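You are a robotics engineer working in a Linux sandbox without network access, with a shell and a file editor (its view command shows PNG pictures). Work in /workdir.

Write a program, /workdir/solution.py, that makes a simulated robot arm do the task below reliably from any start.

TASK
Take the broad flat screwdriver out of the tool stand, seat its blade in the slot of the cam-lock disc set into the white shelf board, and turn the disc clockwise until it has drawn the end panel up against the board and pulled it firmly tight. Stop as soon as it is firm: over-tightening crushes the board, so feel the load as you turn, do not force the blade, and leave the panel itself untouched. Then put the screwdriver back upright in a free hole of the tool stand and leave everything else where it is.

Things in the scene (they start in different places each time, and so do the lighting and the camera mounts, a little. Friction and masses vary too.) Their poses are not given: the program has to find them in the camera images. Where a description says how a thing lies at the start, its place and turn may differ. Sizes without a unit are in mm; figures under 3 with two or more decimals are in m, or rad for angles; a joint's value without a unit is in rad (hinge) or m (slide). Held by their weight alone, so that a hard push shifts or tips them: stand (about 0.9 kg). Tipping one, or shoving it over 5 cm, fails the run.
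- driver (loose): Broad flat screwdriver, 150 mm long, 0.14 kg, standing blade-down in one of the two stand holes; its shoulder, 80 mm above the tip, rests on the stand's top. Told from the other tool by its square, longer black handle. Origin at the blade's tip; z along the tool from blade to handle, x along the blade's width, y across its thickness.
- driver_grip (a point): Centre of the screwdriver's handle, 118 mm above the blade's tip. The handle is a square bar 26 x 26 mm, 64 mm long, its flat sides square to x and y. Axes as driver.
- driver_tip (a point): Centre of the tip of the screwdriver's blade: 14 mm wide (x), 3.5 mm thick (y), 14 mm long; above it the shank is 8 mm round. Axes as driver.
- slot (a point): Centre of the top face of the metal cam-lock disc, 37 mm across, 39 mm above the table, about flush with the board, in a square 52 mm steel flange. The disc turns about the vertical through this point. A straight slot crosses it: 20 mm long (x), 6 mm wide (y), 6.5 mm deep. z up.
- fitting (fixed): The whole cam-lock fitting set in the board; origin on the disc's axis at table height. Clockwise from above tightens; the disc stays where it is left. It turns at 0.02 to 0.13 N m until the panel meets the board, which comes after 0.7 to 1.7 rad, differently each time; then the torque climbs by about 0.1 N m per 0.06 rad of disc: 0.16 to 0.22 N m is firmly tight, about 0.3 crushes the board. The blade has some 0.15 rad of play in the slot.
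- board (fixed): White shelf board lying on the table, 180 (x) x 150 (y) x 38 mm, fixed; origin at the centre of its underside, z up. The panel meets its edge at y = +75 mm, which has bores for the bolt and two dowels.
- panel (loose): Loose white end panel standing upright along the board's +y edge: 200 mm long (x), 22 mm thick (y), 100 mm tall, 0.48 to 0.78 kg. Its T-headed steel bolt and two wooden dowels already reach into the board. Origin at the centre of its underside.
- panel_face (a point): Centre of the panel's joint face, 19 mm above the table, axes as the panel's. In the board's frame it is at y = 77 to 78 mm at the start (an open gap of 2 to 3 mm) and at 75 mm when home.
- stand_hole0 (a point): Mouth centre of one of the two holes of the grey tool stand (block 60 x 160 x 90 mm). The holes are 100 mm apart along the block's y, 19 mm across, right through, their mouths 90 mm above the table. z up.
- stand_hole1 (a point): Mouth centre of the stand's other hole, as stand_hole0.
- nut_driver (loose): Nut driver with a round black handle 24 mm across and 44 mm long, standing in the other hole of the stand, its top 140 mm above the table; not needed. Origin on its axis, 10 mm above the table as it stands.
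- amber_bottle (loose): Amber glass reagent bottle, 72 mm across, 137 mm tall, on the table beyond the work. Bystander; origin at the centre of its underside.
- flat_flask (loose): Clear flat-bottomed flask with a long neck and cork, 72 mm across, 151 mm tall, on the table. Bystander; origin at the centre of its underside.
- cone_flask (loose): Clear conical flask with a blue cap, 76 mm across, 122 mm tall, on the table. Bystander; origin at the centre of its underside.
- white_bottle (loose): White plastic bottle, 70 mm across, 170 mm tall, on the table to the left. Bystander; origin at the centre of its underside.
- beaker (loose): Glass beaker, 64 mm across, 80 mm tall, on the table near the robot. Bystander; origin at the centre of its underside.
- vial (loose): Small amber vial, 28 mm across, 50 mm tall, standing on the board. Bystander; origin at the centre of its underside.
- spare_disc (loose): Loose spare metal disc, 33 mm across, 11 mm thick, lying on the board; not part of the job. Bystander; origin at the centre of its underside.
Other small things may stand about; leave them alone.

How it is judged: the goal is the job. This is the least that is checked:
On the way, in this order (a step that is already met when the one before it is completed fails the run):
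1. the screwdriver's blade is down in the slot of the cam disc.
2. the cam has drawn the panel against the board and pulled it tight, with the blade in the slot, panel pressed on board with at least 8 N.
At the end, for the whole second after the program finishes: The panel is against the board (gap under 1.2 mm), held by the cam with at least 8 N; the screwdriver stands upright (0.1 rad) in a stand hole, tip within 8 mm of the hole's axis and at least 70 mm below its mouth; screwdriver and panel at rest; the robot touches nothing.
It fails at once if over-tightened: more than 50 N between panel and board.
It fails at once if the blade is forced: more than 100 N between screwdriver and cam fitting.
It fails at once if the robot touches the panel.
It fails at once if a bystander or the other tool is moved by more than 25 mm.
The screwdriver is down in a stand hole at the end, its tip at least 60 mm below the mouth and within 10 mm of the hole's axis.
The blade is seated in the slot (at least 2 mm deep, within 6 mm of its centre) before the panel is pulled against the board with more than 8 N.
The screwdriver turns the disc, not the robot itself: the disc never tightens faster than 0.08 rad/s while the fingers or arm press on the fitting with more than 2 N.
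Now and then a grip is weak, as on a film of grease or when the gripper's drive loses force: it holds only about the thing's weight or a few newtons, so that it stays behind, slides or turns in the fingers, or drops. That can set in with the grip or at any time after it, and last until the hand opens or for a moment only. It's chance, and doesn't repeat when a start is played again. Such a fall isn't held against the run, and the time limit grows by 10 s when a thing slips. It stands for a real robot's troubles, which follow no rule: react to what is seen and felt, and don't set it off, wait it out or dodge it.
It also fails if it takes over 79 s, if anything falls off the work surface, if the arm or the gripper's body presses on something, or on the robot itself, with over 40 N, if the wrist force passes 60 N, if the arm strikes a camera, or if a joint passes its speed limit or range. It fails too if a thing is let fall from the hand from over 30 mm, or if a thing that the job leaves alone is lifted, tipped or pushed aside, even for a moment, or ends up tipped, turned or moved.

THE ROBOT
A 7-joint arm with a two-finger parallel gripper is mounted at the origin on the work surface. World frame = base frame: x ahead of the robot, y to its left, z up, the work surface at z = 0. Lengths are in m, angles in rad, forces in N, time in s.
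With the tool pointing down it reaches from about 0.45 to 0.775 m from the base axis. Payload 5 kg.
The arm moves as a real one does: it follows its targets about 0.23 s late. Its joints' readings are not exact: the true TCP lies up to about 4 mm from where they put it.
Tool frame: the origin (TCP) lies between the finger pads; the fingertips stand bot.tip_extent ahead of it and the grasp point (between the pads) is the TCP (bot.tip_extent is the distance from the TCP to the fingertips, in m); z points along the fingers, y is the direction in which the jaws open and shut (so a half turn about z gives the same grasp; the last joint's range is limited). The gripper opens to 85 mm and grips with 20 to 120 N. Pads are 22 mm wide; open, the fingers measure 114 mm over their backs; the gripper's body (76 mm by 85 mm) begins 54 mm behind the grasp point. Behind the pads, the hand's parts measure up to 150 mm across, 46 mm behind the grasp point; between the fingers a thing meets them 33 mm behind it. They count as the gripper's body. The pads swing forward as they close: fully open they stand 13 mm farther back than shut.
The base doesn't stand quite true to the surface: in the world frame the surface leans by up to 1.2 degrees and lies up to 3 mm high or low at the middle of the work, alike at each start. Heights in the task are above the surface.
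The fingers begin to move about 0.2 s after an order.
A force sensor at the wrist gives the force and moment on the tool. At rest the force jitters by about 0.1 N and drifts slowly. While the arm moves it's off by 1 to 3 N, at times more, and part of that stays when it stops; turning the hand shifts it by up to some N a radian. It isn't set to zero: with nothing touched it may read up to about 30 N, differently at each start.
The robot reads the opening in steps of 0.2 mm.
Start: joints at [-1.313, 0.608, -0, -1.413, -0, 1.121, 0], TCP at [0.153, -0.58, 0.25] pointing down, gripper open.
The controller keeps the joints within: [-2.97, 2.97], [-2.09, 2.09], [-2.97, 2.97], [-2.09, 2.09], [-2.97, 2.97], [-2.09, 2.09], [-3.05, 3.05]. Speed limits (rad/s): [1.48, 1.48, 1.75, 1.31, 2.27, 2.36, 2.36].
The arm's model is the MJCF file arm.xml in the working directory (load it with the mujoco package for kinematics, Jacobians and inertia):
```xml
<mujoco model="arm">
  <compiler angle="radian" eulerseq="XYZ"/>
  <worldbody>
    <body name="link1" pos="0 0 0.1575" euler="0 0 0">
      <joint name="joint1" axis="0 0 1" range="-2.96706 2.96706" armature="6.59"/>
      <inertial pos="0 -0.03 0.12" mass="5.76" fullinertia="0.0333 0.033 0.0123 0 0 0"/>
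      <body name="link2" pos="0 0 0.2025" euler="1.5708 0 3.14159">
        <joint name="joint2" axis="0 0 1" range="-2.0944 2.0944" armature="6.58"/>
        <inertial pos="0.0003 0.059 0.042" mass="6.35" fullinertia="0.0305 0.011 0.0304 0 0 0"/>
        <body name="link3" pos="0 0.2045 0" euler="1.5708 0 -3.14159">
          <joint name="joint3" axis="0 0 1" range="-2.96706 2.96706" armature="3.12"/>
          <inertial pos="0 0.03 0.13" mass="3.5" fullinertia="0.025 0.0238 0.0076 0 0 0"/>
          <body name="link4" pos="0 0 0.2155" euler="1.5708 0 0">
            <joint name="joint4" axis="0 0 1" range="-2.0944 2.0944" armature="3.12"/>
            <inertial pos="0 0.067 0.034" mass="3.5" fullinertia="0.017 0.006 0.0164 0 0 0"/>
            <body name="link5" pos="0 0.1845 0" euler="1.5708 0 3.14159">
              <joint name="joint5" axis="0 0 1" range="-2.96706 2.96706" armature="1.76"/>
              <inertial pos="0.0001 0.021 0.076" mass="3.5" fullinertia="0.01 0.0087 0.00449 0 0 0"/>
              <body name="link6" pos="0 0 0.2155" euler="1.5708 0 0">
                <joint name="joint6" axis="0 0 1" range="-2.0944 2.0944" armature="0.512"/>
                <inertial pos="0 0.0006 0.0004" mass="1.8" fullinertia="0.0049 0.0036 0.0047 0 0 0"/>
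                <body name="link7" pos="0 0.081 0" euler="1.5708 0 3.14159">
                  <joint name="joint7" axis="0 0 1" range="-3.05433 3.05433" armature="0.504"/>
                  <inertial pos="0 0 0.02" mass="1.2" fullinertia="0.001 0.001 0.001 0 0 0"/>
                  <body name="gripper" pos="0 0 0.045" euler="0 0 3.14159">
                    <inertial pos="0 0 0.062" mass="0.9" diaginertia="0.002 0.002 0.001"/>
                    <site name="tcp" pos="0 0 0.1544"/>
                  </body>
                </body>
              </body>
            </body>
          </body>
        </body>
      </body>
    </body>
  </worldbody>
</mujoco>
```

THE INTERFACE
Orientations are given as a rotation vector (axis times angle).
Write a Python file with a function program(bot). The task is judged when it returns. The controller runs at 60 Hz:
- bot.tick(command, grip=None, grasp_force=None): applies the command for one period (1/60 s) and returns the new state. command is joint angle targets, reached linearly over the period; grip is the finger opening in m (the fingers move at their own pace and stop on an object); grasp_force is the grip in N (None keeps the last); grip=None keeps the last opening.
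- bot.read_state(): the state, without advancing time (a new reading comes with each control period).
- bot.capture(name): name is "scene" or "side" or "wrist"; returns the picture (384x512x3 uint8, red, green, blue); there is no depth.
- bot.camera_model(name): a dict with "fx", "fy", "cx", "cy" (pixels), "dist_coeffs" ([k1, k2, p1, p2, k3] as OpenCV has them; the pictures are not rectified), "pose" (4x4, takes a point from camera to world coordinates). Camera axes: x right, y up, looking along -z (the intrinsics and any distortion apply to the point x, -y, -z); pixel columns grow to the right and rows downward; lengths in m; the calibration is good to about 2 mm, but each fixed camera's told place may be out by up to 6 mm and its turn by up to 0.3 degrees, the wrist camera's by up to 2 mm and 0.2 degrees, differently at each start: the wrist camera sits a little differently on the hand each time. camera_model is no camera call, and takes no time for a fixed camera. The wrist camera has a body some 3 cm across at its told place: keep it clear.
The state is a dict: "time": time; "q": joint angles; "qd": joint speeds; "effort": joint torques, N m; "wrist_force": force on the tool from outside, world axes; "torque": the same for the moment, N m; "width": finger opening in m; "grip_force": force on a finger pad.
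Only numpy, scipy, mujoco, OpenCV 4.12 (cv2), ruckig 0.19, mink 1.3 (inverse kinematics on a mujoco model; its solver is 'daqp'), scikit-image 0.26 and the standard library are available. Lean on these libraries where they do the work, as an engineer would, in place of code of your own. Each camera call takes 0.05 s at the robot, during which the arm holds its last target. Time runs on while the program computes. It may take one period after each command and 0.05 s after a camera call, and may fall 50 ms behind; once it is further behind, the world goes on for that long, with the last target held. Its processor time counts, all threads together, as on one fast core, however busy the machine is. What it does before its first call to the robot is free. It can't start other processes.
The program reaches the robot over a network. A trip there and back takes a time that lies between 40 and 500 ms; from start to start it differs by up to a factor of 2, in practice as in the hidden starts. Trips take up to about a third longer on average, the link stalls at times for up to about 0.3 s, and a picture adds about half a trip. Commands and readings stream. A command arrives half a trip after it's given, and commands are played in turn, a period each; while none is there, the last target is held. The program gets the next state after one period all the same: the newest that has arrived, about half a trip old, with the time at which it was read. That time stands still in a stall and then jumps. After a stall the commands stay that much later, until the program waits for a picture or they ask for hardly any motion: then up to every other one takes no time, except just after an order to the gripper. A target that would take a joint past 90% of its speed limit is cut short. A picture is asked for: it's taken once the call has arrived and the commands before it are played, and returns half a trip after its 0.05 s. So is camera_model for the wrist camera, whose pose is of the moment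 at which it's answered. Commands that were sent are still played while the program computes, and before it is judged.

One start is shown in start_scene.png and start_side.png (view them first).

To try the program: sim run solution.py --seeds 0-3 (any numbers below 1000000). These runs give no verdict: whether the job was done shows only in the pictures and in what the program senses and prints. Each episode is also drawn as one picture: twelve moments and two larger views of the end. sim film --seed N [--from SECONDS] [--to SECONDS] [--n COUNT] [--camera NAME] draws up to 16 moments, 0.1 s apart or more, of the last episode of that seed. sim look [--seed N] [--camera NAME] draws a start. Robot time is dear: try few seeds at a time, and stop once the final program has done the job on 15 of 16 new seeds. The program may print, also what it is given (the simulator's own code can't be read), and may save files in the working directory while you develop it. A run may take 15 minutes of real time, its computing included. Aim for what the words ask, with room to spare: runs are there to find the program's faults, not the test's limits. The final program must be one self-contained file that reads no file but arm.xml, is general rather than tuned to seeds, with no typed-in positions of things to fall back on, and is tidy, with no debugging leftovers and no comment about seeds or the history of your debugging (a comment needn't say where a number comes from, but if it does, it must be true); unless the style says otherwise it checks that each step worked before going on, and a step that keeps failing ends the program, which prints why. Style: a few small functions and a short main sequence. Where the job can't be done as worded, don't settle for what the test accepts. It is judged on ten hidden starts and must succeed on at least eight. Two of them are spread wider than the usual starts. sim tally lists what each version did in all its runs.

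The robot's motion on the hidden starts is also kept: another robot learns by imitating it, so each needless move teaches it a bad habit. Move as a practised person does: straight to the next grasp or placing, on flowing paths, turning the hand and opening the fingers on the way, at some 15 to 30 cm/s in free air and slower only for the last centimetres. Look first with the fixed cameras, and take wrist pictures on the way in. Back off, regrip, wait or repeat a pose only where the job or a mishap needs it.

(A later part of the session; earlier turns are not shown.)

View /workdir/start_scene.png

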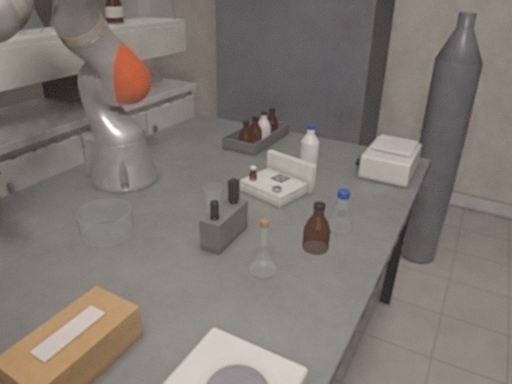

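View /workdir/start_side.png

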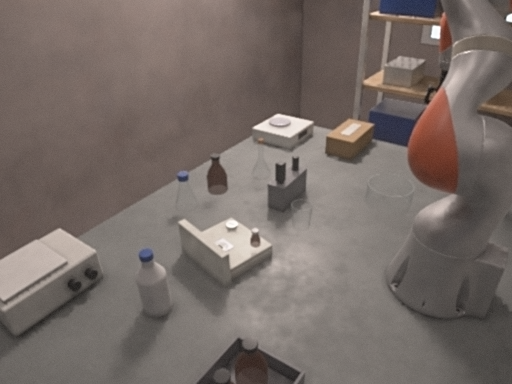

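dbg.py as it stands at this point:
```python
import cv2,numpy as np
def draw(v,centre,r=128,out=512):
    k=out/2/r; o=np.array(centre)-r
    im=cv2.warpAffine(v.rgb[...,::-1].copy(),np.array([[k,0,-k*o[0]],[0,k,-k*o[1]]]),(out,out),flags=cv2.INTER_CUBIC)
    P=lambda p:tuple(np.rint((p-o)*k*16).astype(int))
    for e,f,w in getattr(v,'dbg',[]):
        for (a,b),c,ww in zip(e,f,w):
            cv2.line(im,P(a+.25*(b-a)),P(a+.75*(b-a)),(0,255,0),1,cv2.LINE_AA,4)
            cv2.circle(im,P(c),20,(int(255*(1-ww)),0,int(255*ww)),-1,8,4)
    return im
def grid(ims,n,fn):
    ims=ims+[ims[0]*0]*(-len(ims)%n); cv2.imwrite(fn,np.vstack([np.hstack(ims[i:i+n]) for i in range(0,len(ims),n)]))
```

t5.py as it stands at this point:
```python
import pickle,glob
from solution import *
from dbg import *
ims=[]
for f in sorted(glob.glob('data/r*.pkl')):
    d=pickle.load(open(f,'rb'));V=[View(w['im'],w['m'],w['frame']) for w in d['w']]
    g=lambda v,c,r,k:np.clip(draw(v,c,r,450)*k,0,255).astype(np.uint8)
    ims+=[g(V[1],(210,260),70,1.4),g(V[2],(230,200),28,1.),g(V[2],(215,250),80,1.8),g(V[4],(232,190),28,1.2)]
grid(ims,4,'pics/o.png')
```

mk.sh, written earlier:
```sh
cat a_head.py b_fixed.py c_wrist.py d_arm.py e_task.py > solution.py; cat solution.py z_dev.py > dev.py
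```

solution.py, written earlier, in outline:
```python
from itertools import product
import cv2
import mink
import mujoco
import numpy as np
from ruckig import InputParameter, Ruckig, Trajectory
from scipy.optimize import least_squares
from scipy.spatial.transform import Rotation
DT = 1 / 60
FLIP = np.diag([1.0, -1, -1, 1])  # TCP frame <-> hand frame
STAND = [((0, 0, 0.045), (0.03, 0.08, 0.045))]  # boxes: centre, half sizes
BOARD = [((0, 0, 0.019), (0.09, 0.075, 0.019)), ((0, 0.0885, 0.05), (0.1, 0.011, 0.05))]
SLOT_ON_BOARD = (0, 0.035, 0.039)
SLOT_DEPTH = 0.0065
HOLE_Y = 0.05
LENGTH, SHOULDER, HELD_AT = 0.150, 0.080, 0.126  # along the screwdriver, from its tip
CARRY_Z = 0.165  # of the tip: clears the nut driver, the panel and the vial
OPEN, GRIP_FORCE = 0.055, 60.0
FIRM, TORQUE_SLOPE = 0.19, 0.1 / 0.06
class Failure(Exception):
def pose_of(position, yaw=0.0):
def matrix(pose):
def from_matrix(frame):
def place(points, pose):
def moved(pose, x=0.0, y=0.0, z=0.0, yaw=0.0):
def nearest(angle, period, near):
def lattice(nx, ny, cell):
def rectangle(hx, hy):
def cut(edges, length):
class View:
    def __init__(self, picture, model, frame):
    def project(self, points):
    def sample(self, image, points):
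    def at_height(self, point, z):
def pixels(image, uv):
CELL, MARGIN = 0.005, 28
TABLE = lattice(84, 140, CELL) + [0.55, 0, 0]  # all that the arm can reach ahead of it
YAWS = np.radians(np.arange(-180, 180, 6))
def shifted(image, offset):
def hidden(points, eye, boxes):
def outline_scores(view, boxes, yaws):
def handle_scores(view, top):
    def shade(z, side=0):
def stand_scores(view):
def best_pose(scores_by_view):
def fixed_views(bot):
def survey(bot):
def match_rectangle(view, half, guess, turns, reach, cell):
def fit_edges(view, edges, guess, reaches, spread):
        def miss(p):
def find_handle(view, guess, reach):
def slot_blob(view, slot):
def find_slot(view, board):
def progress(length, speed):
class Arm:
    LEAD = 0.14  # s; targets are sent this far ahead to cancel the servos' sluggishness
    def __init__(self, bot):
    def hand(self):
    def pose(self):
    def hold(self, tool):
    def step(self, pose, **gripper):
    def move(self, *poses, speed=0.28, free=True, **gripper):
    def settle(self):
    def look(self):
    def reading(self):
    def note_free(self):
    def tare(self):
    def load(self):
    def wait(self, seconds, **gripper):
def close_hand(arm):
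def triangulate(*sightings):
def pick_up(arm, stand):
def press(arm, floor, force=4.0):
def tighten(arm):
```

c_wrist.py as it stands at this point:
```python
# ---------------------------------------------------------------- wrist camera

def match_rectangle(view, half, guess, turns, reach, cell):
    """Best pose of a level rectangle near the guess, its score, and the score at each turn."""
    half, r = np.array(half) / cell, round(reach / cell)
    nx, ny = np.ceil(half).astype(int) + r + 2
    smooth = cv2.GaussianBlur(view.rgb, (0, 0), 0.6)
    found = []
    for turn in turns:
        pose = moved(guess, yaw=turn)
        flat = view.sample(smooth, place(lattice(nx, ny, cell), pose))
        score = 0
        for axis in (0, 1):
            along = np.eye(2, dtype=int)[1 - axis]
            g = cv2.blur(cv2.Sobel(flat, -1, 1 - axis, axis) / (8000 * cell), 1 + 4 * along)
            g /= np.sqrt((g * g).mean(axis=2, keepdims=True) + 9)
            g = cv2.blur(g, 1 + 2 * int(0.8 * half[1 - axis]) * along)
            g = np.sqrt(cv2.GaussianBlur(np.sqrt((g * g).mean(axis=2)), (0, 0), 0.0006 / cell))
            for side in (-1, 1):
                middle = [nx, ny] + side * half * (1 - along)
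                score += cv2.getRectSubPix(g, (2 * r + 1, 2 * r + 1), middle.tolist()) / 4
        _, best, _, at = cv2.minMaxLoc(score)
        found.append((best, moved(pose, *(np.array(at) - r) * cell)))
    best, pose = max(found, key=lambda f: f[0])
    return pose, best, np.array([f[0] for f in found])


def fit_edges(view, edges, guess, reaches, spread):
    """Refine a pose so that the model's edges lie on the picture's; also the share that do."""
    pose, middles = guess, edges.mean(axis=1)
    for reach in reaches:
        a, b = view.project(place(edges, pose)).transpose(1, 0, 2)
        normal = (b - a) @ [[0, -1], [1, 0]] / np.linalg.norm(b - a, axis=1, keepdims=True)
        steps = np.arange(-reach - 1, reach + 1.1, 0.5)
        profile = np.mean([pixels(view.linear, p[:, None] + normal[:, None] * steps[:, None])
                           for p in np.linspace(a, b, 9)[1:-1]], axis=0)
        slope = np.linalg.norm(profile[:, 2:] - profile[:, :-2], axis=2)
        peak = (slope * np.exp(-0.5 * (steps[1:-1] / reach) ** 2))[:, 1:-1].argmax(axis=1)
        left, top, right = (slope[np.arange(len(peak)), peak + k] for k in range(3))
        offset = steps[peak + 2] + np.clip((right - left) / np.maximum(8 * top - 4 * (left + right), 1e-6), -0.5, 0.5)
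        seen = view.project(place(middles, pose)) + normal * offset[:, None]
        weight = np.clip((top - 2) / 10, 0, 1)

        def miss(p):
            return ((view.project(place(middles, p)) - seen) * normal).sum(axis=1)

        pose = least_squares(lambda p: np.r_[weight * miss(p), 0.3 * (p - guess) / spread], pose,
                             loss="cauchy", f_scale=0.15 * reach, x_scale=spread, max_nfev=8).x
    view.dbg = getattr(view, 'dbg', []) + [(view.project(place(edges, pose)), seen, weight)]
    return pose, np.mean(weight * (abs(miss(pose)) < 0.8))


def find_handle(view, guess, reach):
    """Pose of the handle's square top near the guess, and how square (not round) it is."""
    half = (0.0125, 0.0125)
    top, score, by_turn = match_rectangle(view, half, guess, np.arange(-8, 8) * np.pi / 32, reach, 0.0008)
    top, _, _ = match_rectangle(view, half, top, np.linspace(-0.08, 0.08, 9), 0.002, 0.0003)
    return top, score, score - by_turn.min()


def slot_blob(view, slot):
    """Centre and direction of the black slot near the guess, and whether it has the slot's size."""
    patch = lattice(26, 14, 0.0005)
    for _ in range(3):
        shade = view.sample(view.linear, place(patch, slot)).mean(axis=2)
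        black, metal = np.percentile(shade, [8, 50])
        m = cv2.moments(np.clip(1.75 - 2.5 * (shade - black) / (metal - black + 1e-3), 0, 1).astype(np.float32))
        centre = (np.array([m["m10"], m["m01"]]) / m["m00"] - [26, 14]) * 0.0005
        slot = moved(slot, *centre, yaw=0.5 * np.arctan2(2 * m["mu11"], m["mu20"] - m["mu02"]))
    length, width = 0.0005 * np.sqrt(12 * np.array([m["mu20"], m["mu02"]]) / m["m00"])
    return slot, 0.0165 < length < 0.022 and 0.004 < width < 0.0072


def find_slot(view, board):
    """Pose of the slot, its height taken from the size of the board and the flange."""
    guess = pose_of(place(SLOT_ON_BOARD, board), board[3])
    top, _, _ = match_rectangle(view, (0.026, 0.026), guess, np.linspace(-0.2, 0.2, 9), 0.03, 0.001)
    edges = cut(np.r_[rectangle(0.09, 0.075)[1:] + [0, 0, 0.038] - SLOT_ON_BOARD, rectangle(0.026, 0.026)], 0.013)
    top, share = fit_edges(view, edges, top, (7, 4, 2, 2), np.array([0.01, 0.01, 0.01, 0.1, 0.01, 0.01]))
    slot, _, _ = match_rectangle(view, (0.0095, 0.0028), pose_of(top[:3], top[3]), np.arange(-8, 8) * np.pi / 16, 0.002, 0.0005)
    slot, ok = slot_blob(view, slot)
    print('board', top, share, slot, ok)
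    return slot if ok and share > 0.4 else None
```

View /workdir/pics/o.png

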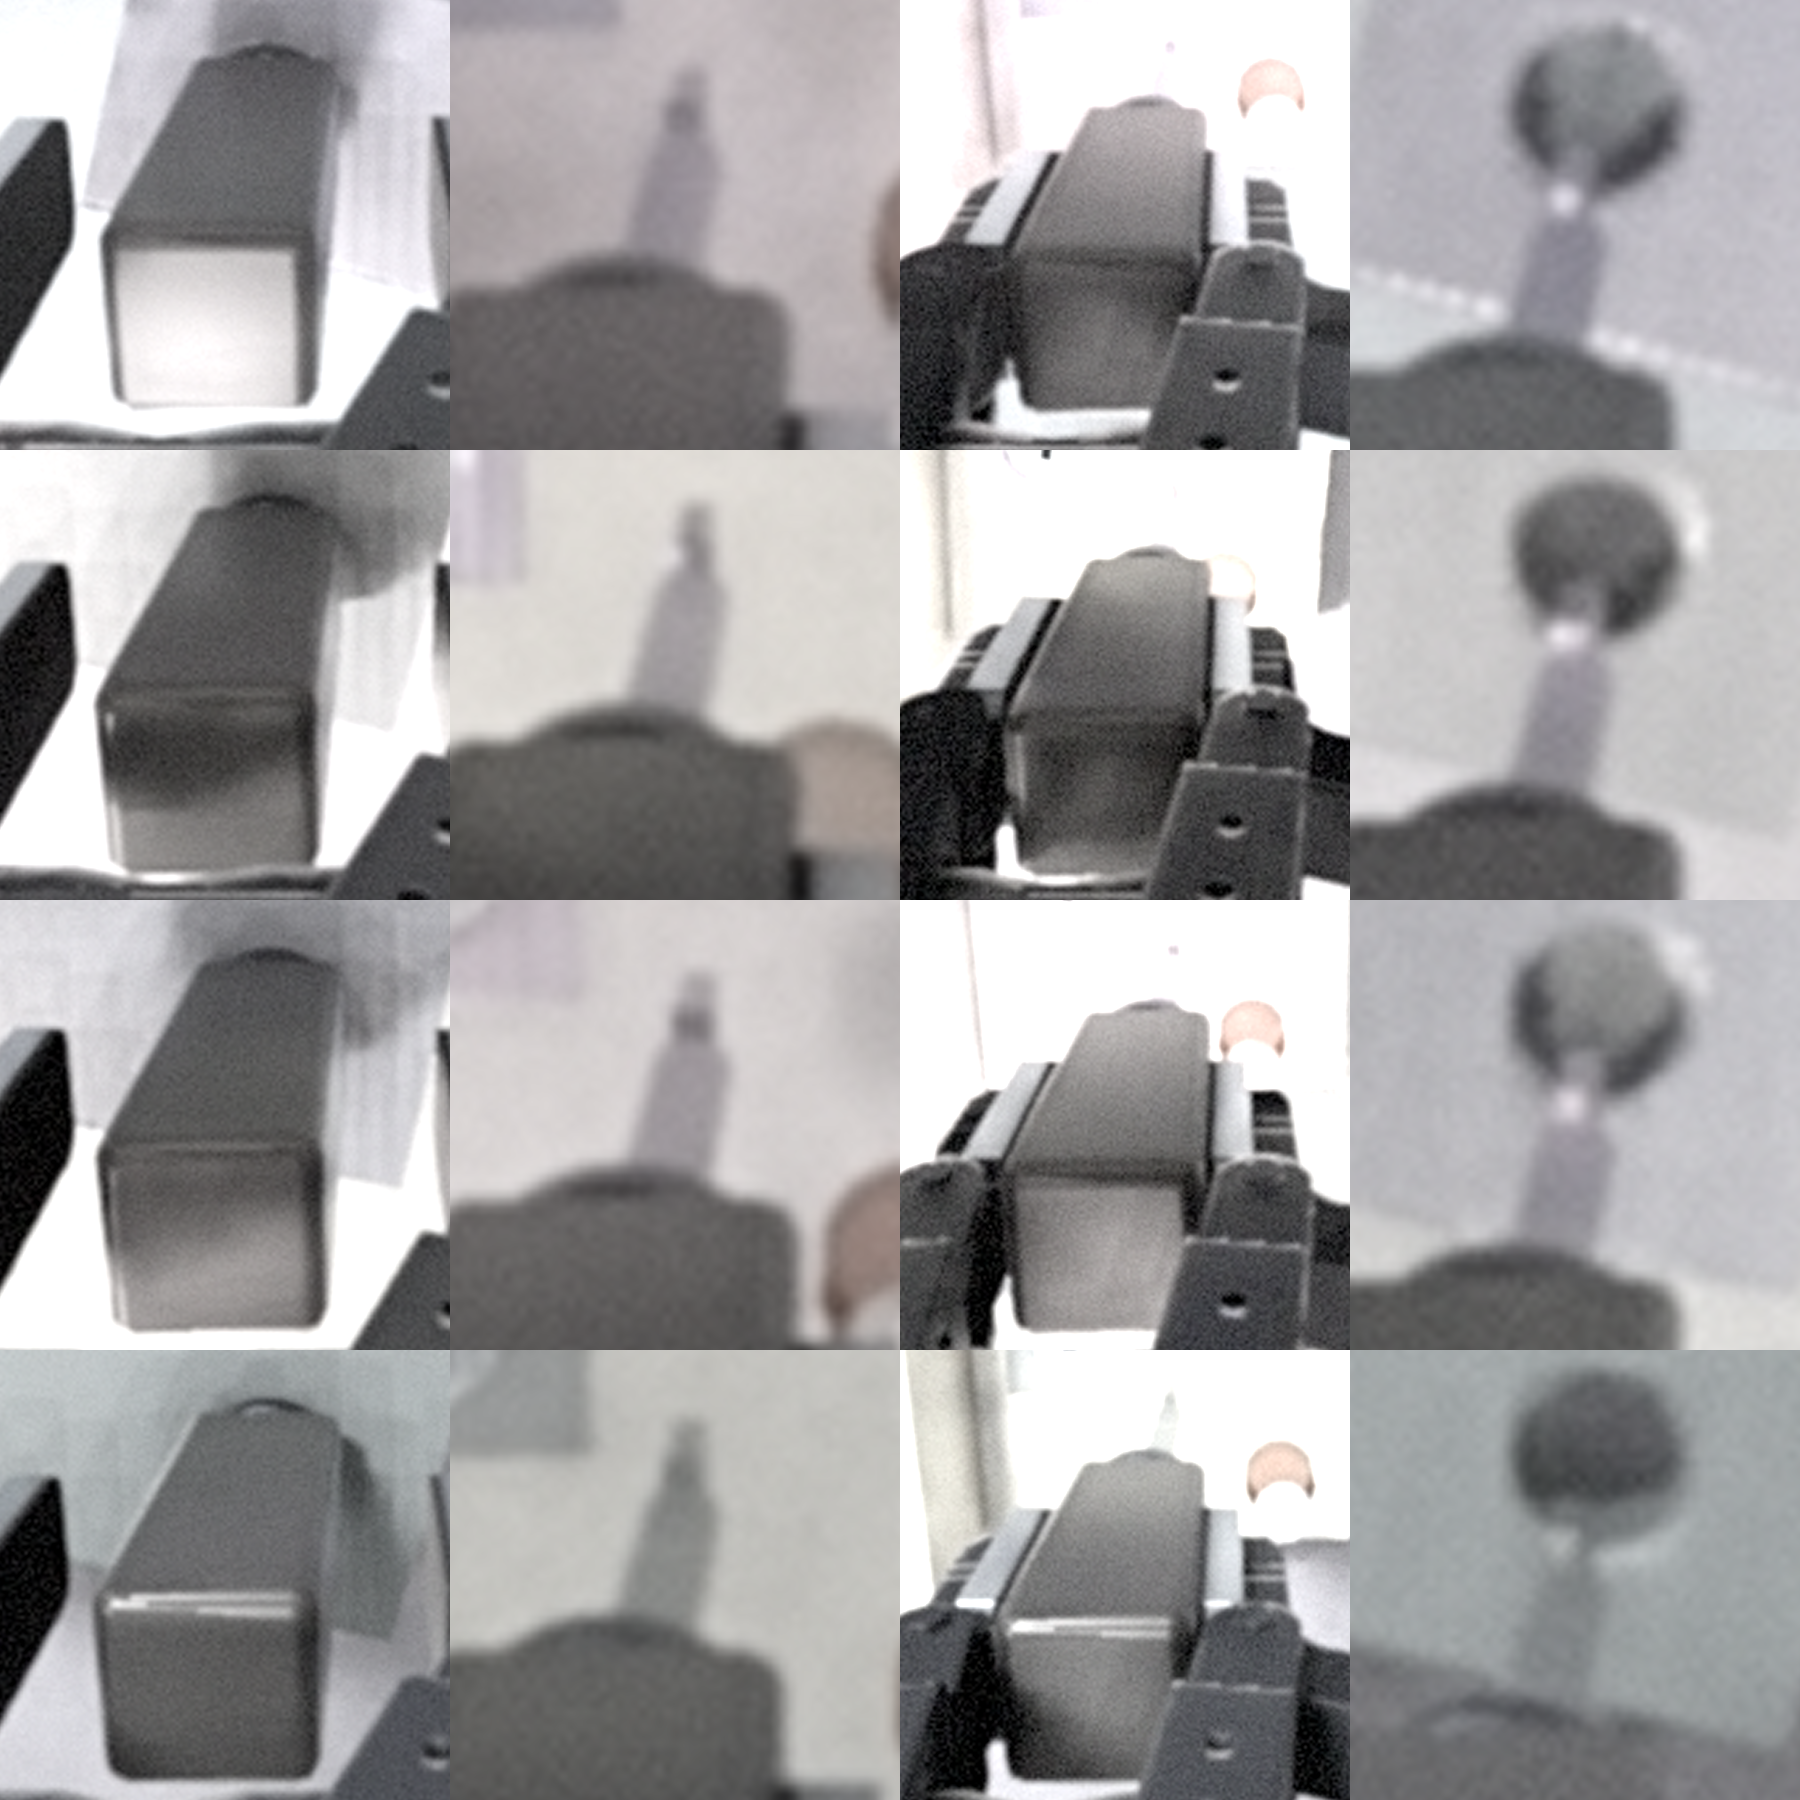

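```bash
cd /workdir; cat > t5.py <<'E'
import pickle,glob,sys
from solution import *
from dbg import *
np.set_printoptions(precision=4,suppress=True,linewidth=200)
def cylinder(r,z0,z1):
    a=np.linspace(0,2*np.pi,16,endpoint=False)
    return np.array([[r*np.cos(t),r*np.sin(t),z] for t in a for z in(z0,z1)])
def block(hx,hy,z0,z1,r=0.):
    signs=np.array(list(product((-1,1),repeat=3)))
    ball=np.array([v/np.linalg.norm(v) for v in product((0,1.),repeat=3) if any(v)])
    return (signs[:,None]*([hx-r,hy-r,(z1-z0)/2-r]+r*ball)).reshape(-1,3)+[0,0,(z0+z1)/2]
R=float(sys.argv[1]);RC=float(sys.argv[2])
PARTS=[block(.013,.013,.086,.15,R),cylinder(RC,.08,.086),cylinder(.004,.014,.08),block(.007,.00175,0,.014)]
def outline(view,parts,pose,px=6):
    uv=[view.project(place(p,pose)).astype(np.float32) for p in parts]
    hulls=[cv2.convexHull(u,returnPoints=False)[:,0] for u in uv]
    out=[]
    for k,(part,u,h) in enumerate(zip(parts,uv,hulls)):
        for i,j in zip(h,np.roll(h,-1)):
            n=np.linalg.norm(u[i]-u[j])
            if n<3:continue
            t=np.linspace(0,1,max(1,round(n/px))+1)[:,None]
            p=part[i]+t*(part[j]-part[i])
            for e,m in zip(np.stack([p[:-1],p[1:]],1),view.project(place((p[1:]+p[:-1])/2,pose))):
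                if all(cv2.pointPolygonTest(uv[o][hulls[o]],m.tolist(),True)<-1 for o in range(len(parts)) if o!=k): out.append(e)
    return np.array(out)
ims=[]
for f,S in zip(sorted(glob.glob('data/r*.pkl')),(.001,.0048,.0055,.0065)):
    d=pickle.load(open(f,'rb'));W=d['w'];V=[View(w['im'],w['m'],w['frame']) for w in W]
    guess=moved(from_matrix(W[1]['hand']),z=-.127)
    top,_,_=find_handle(V[1],moved(guess,z=.149),.008)
    p=moved(top,z=-.149)
    for re in((6,4),(3,2)):
        p,q=fit_edges(V[1],outline(V[1],PARTS[:2],p),p,re,np.array([.005,.005,.005,.05,.003,.003]))
    V[1].dbg=V[1].dbg[-1:]
    p0=moved(find_handle(V[0],top,.008)[0],z=-.149);p0=np.r_[V[0].at_height(p0[:3]+[0,0,.149],p[2]+.149)-[0,0,.149],p0[3:]]
    print('near',p,round(q,2),'zerr',round((p[2]-.01-S)*1000,1),'above',(p0[:2]-place([0,0,.149],p)[:2])*1000)
    tool=from_matrix(np.linalg.inv(W[1]['hand'])@matrix(p));print(' ',tool)
    ims+=[draw(V[1],(210,260),70,600)]
    for k in(2,3,4):
        v=View(W[k]['im'],W[k]['m'],W[k]['mount']);t=tool*[1,0,1,0,0,0]
        for re in((5,3),(2,2)):
            e=outline(v,PARTS,t);m=e.mean(1);e=e[(m[:,2]<.1)|((m[:,0]<-.011)&(m[:,2]>.147)&(abs(m[:,1])<.007))]
            t,q=fit_edges(v,e,t,re,np.array([.003,.003,.0002,.003,.02,.003]))
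        v.dbg=v.dbg[-1:];print(' ',t,round(q,2))
        if k!=3:ims+=[draw(v,(215,250),75,600) if k==4 else draw(v,(230,200),30,600)]
grid(ims,3,'pics/o.png')
E
python t5.py .003 .012|grep near;python t5.py .002 .012
```

View /workdir/pics/o.png

```text
near [ 0.5245 -0.1581  0.0077  0.3341 -0.0346 -0.0237] 0.75 zerr -3.3 above [3.2608 0.2228]
near [ 0.5423 -0.3287  0.0109 -0.3206 -0.0012 -0.03  ] 0.73 zerr -3.9 above [ 1.2128 -1.6195]
near [ 0.527  -0.3266  0.0132  0.516  -0.0004 -0.0014] 0.63 zerr -2.3 above [0.7273 0.2539]
near [ 0.5012 -0.3125  0.0116  0.0568  0.0041 -0.0388] 0.76 zerr -4.9 above [ 2.5121 -0.9625]
near [ 0.521  -0.1595  0.0075  0.3106 -0.0028 -0.0238] 0.76 zerr -3.5 above [2.0787 0.0066]
  [-0.0022 -0.0026 -0.1283 -0.0241 -0.0029 -0.0239]
  [-0.0056  0.0005 -0.1284 -0.0012  0.0356  0.0142] 0.85
  [-0.0063  0.0003 -0.1282 -0.0005  0.0412  0.0109] 0.76
  [ 0.0011 -0.0007 -0.1283  0.0006 -0.0346  0.0008] 0.68
near [ 0.5409 -0.3279  0.0091 -0.3196  0.0004 -0.0294] 0.69 zerr -5.7 above [ 2.0836 -1.8649]
  [-0.0026 -0.0034 -0.1265  0.0074  0.0002 -0.0295]
  [-0.0007 -0.001  -0.1262  0.0022 -0.012   0.001 ] 0.73
  [-0.     -0.001  -0.1264 -0.0003 -0.0172  0.0031] 0.82
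  [-0.0006 -0.001  -0.1263  0.0013 -0.0133  0.0008] 0.67
near [ 0.5264 -0.3274  0.011   0.5201 -0.0029 -0.0061] 0.57 zerr -4.5 above [1.4299 0.5578]
  [-0.001  -0.0009 -0.1246  0.0295 -0.0029 -0.0062]
  [-0.0024 -0.0011 -0.1246  0.0018  0.0095  0.0041] 0.8
  [-0.0026 -0.0011 -0.1248 -0.0004  0.0096  0.0039] 0.9
  [-0.0023 -0.0014 -0.1247  0.0016  0.0086 -0.0016] 0.77
near [ 0.4998 -0.3122  0.0079  0.0849 -0.0021 -0.0401] 0.67 zerr -8.6 above [ 4.1055 -0.9416]
  [-0.0036 -0.0045 -0.1277  0.0378 -0.0022 -0.0402]
  [-0.0028 -0.0001 -0.1274  0.0024 -0.0052 -0.0051] 0.86
  [-0.0019 -0.0002 -0.1277 -0.0008 -0.0133 -0.0035] 0.86
  [-0.0029 -0.0003 -0.1277 -0.001  -0.0054 -0.004 ] 0.65
[ WARN:0@2.297] global loadsave.cpp:1063 imwrite_ Unsupported depth image for selected encoder is fallbacked to CV_8U.
[ WARN:0@2.315] global loadsave.cpp:1063 imwrite_ Unsupported depth image for selected encoder is fallbacked to CV_8U.
```

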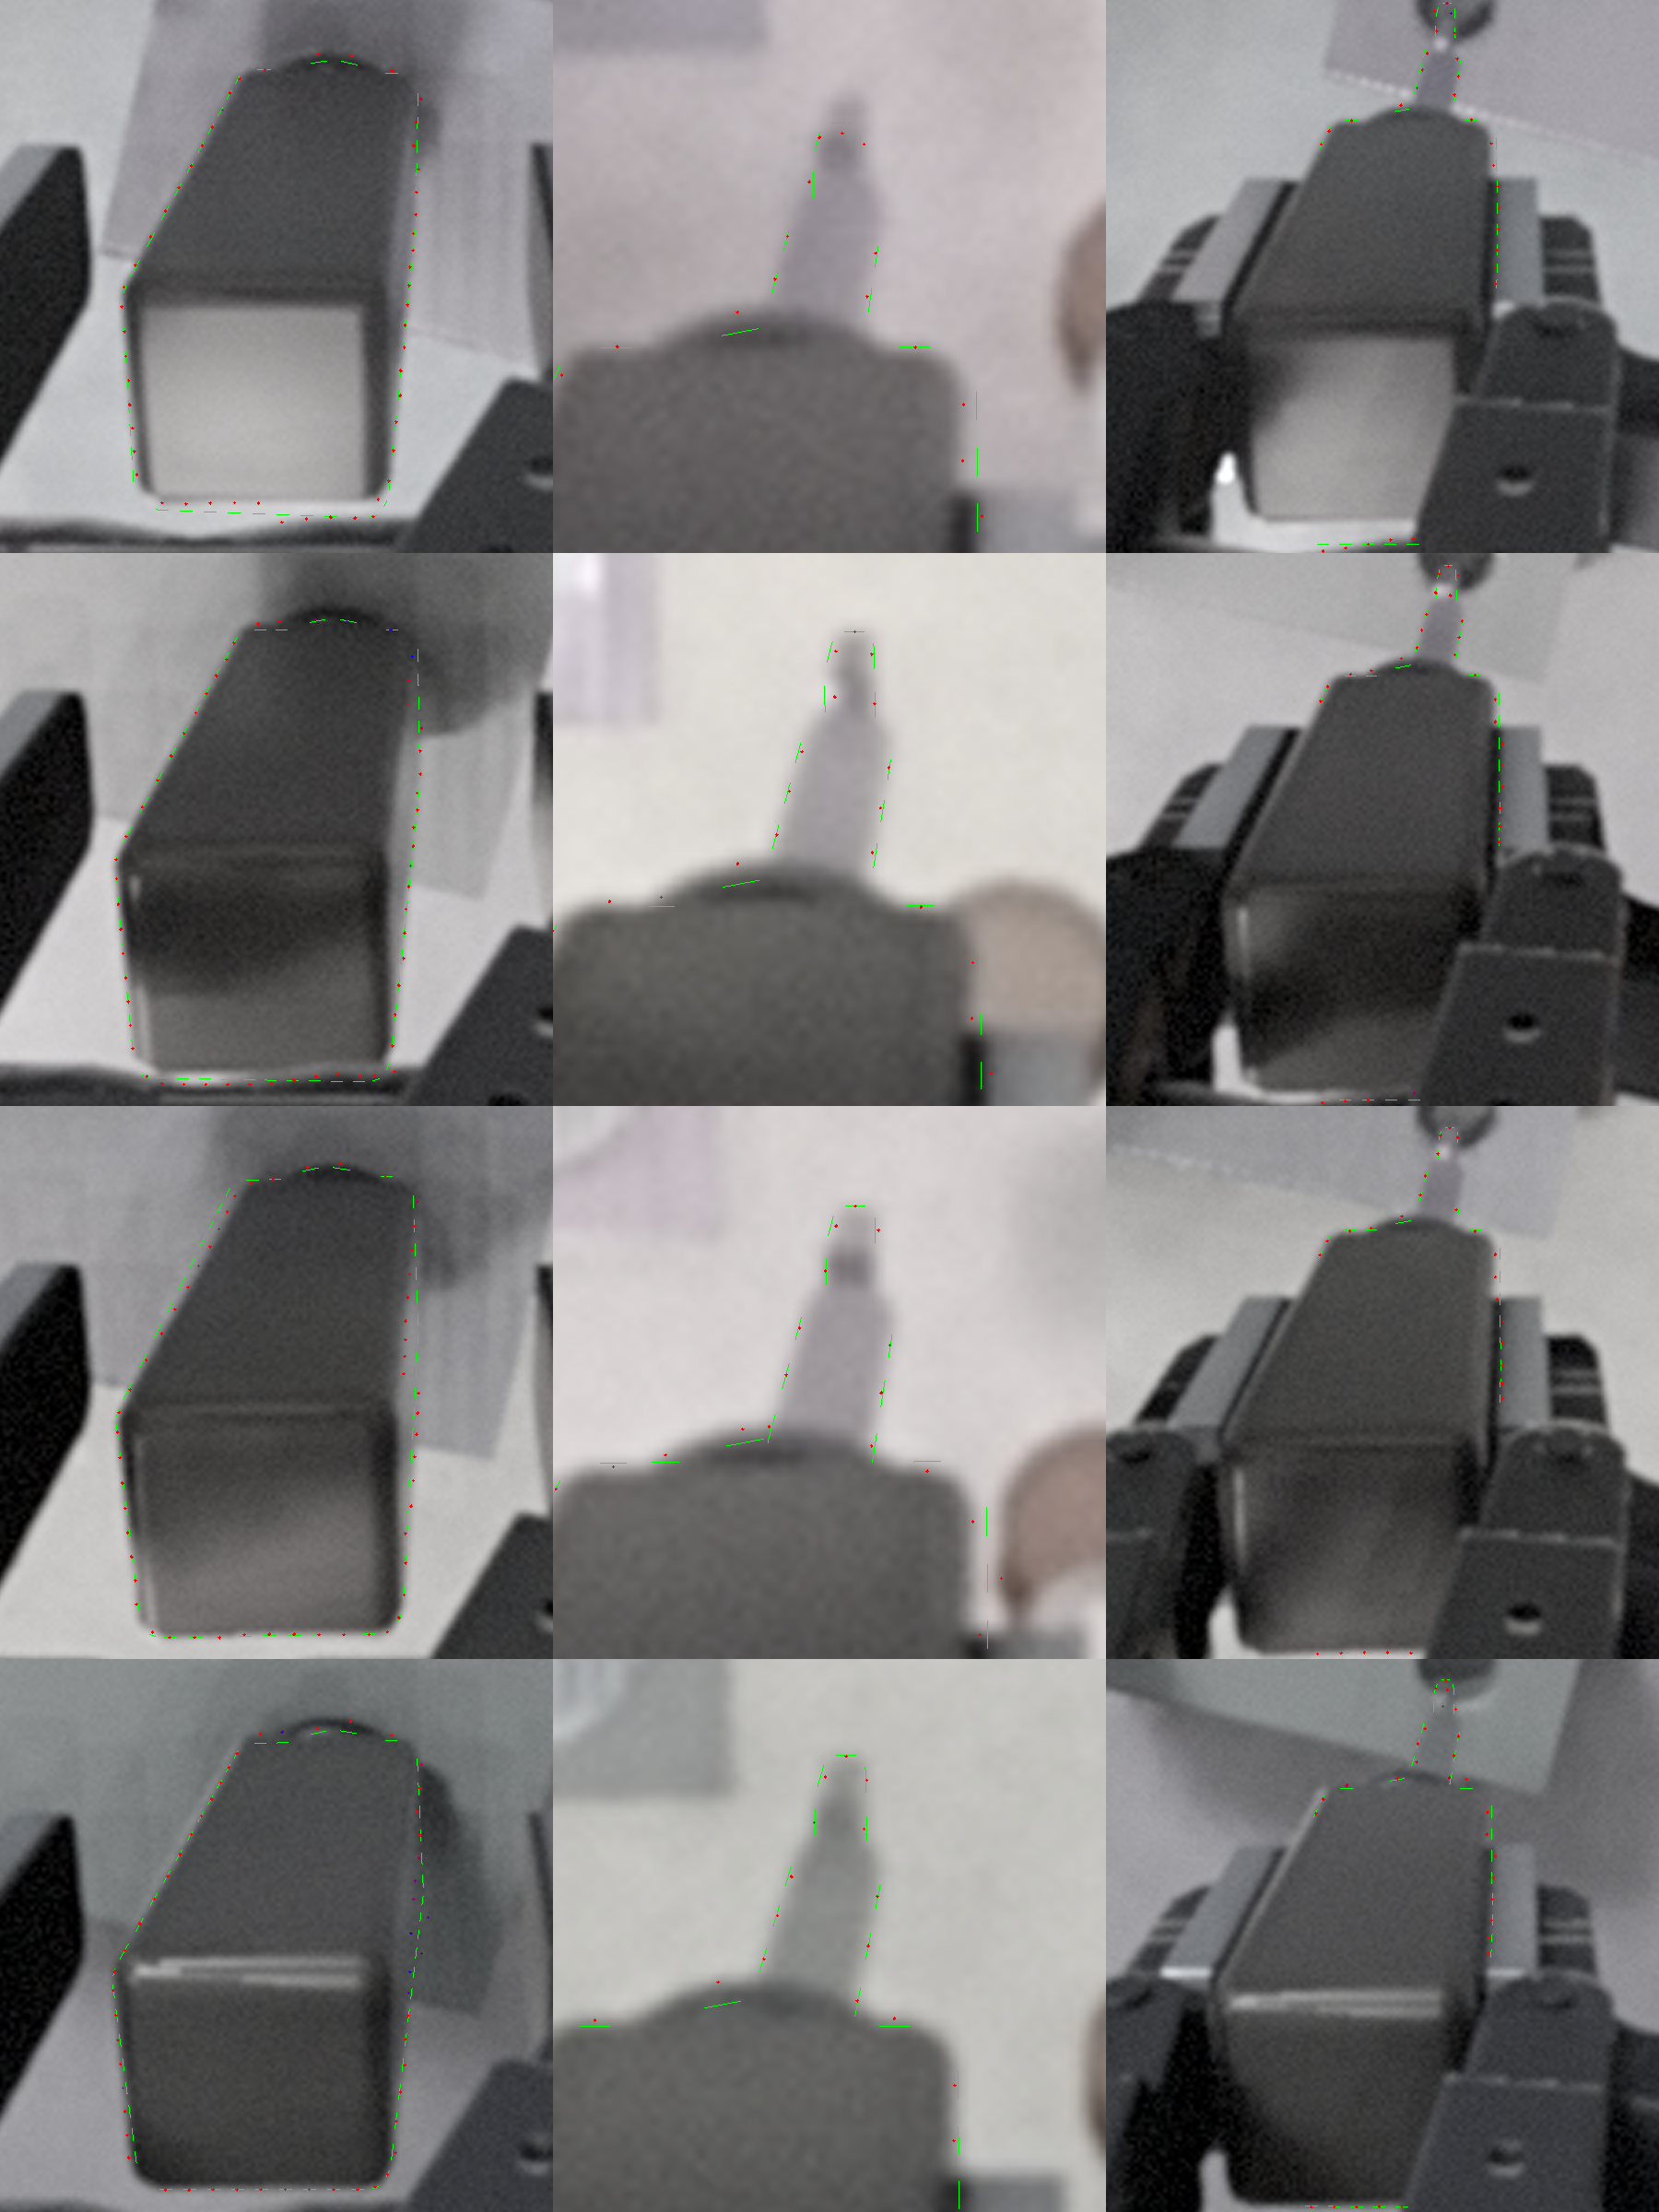

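```bash
cd /workdir; python - <<'E'
s=open('c_wrist.py').read()
s=s.replace("reaches, spread):","reaches, spread, dark=False):").replace("slope = np.linalg.norm(profile[:, 2:] - profile[:, :-2], axis=2)","slope = profile[:, 2:] - profile[:, :-2]\n        slope = np.linalg.norm(np.maximum(slope, 0) if dark else slope, axis=2)")
open('c_wrist.py','w').write(s)
s=open('t5.py').read()
s=s.replace("[.005,.005,.005,.05,.003,.003]))","[.005,.005,.005,.05,.003,.003]),True)").replace(".003,.02,.003]))",".003,.02,.001]),True)").replace("if n<3:","if n<2:").replace("px=6","px=4")
open('t5.py','w').write(s)
E
sh mk.sh; for a in ".003 .013" ".004 .013" ".0035 .014"; do python t5.py $a 2>&1|grep near; done;python t5.py .0035 .013
```

View /workdir/pics/o.png

```text
near [ 0.5203 -0.1596  0.0073  0.3396  0.0078 -0.024 ] 0.99 zerr -3.7 above [ 1.3653 -0.3943]
near [ 0.5427 -0.3291  0.0109 -0.3309 -0.0032 -0.0313] 0.84 zerr -3.9 above [ 1.0044 -1.499 ]
near [ 0.5235 -0.3251  0.0098  0.5078 -0.0033  0.0117] 0.62 zerr -5.7 above [2.816  0.6389]
near [ 0.5016 -0.3128  0.0114  0.0611 -0.     -0.0416] 0.77 zerr -5.1 above [ 2.7102 -0.9996]
near [ 0.5203 -0.1592  0.0095  0.3417  0.0155 -0.0197] 0.93 zerr -1.5 above [ 0.655  -0.5878]
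near [ 0.5472 -0.3298  0.0125 -0.3099 -0.0481 -0.0265] 0.75 zerr -2.3 above [ 3.4742 -2.5608]
near [ 0.5236 -0.3252  0.0113  0.5099  0.0015  0.0125] 0.56 zerr -4.2 above [2.4418 0.4461]
near [ 0.4982 -0.3059  0.0086  0.0547  0.0024 -0.0004] 0.58 zerr -7.9 above [ 4.6565 -1.4988]
near [ 0.5178 -0.1597  0.0085  0.3463  0.0296 -0.0176] 0.93 zerr -2.5 above [ 0.8255 -0.5303]
near [ 0.545  -0.3288  0.0113 -0.3015 -0.0352 -0.0269] 0.68 zerr -3.5 above [ 3.7067 -2.7088]
near [ 0.5227 -0.3264  0.0095  0.5155  0.0024  0.0051] 0.6 zerr -6.0 above [3.2461 0.6065]
near [ 0.4991 -0.3055  0.0089  0.0514  0.0001  0.0039] 0.59 zerr -7.6 above [ 4.1758 -1.2848]
near [ 0.5204 -0.1595  0.0084  0.3393  0.0113 -0.0225] 0.96 zerr -2.6 above [ 0.9974 -0.502 ]
  [-0.0028 -0.0023 -0.1273  0.0046  0.0112 -0.0226]
  [-0.0032 -0.0003 -0.1274  0.0013  0.0184  0.0046] 0.97
  [-0.0041  0.0001 -0.1274 -0.0003  0.025   0.0091] 0.83
  [-0.0025 -0.0004 -0.1273  0.0046  0.012   0.0014] 0.81
near [ 0.5472 -0.3301  0.0117 -0.3145 -0.0522 -0.0295] 0.74 zerr -3.1 above [ 3.7772 -2.6572]
  [ 0.004  -0.0034 -0.1239  0.0126 -0.0524 -0.0295]
  [-0.0004 -0.0015 -0.1241 -0.0009  0.0348  0.0004] 0.48
  [ 0.0005 -0.0015 -0.1239 -0.      0.0331  0.0005] 0.52
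  [ 0.0002 -0.0016 -0.124  -0.0006  0.031  -0.0001] 0.38
near [ 0.5236 -0.3253  0.0105  0.5093 -0.0006  0.0107] 0.56 zerr -5.0 above [2.638  0.5244]
  [-0.0025  0.0022 -0.1251  0.0187 -0.0007  0.0105]
  [-0.0018 -0.0015 -0.1228  0.0485  0.0105 -0.0034] 0.95
  [-0.0017 -0.0014 -0.1224  0.0026  0.0117  0.0015] 0.95
  [-0.     -0.0015 -0.1251  0.0027 -0.0155  0.0002] 0.68
near [ 0.502  -0.3128  0.0126  0.0573  0.0023 -0.0405] 0.78 zerr -3.9 above [ 2.1865 -1.0073]
  [-0.0014 -0.0052 -0.1231  0.0103  0.0022 -0.0406]
  [-0.0019 -0.0004 -0.123   0.0002  0.0091 -0.0036] 0.97
  [-0.0018 -0.0004 -0.1232 -0.0018  0.0065 -0.0034] 0.84
  [-0.0024 -0.0003 -0.1232 -0.0024  0.0114 -0.0017] 0.63
[ WARN:0@2.296] global loadsave.cpp:1063 imwrite_ Unsupported depth image for selected encoder is fallbacked to CV_8U.
```

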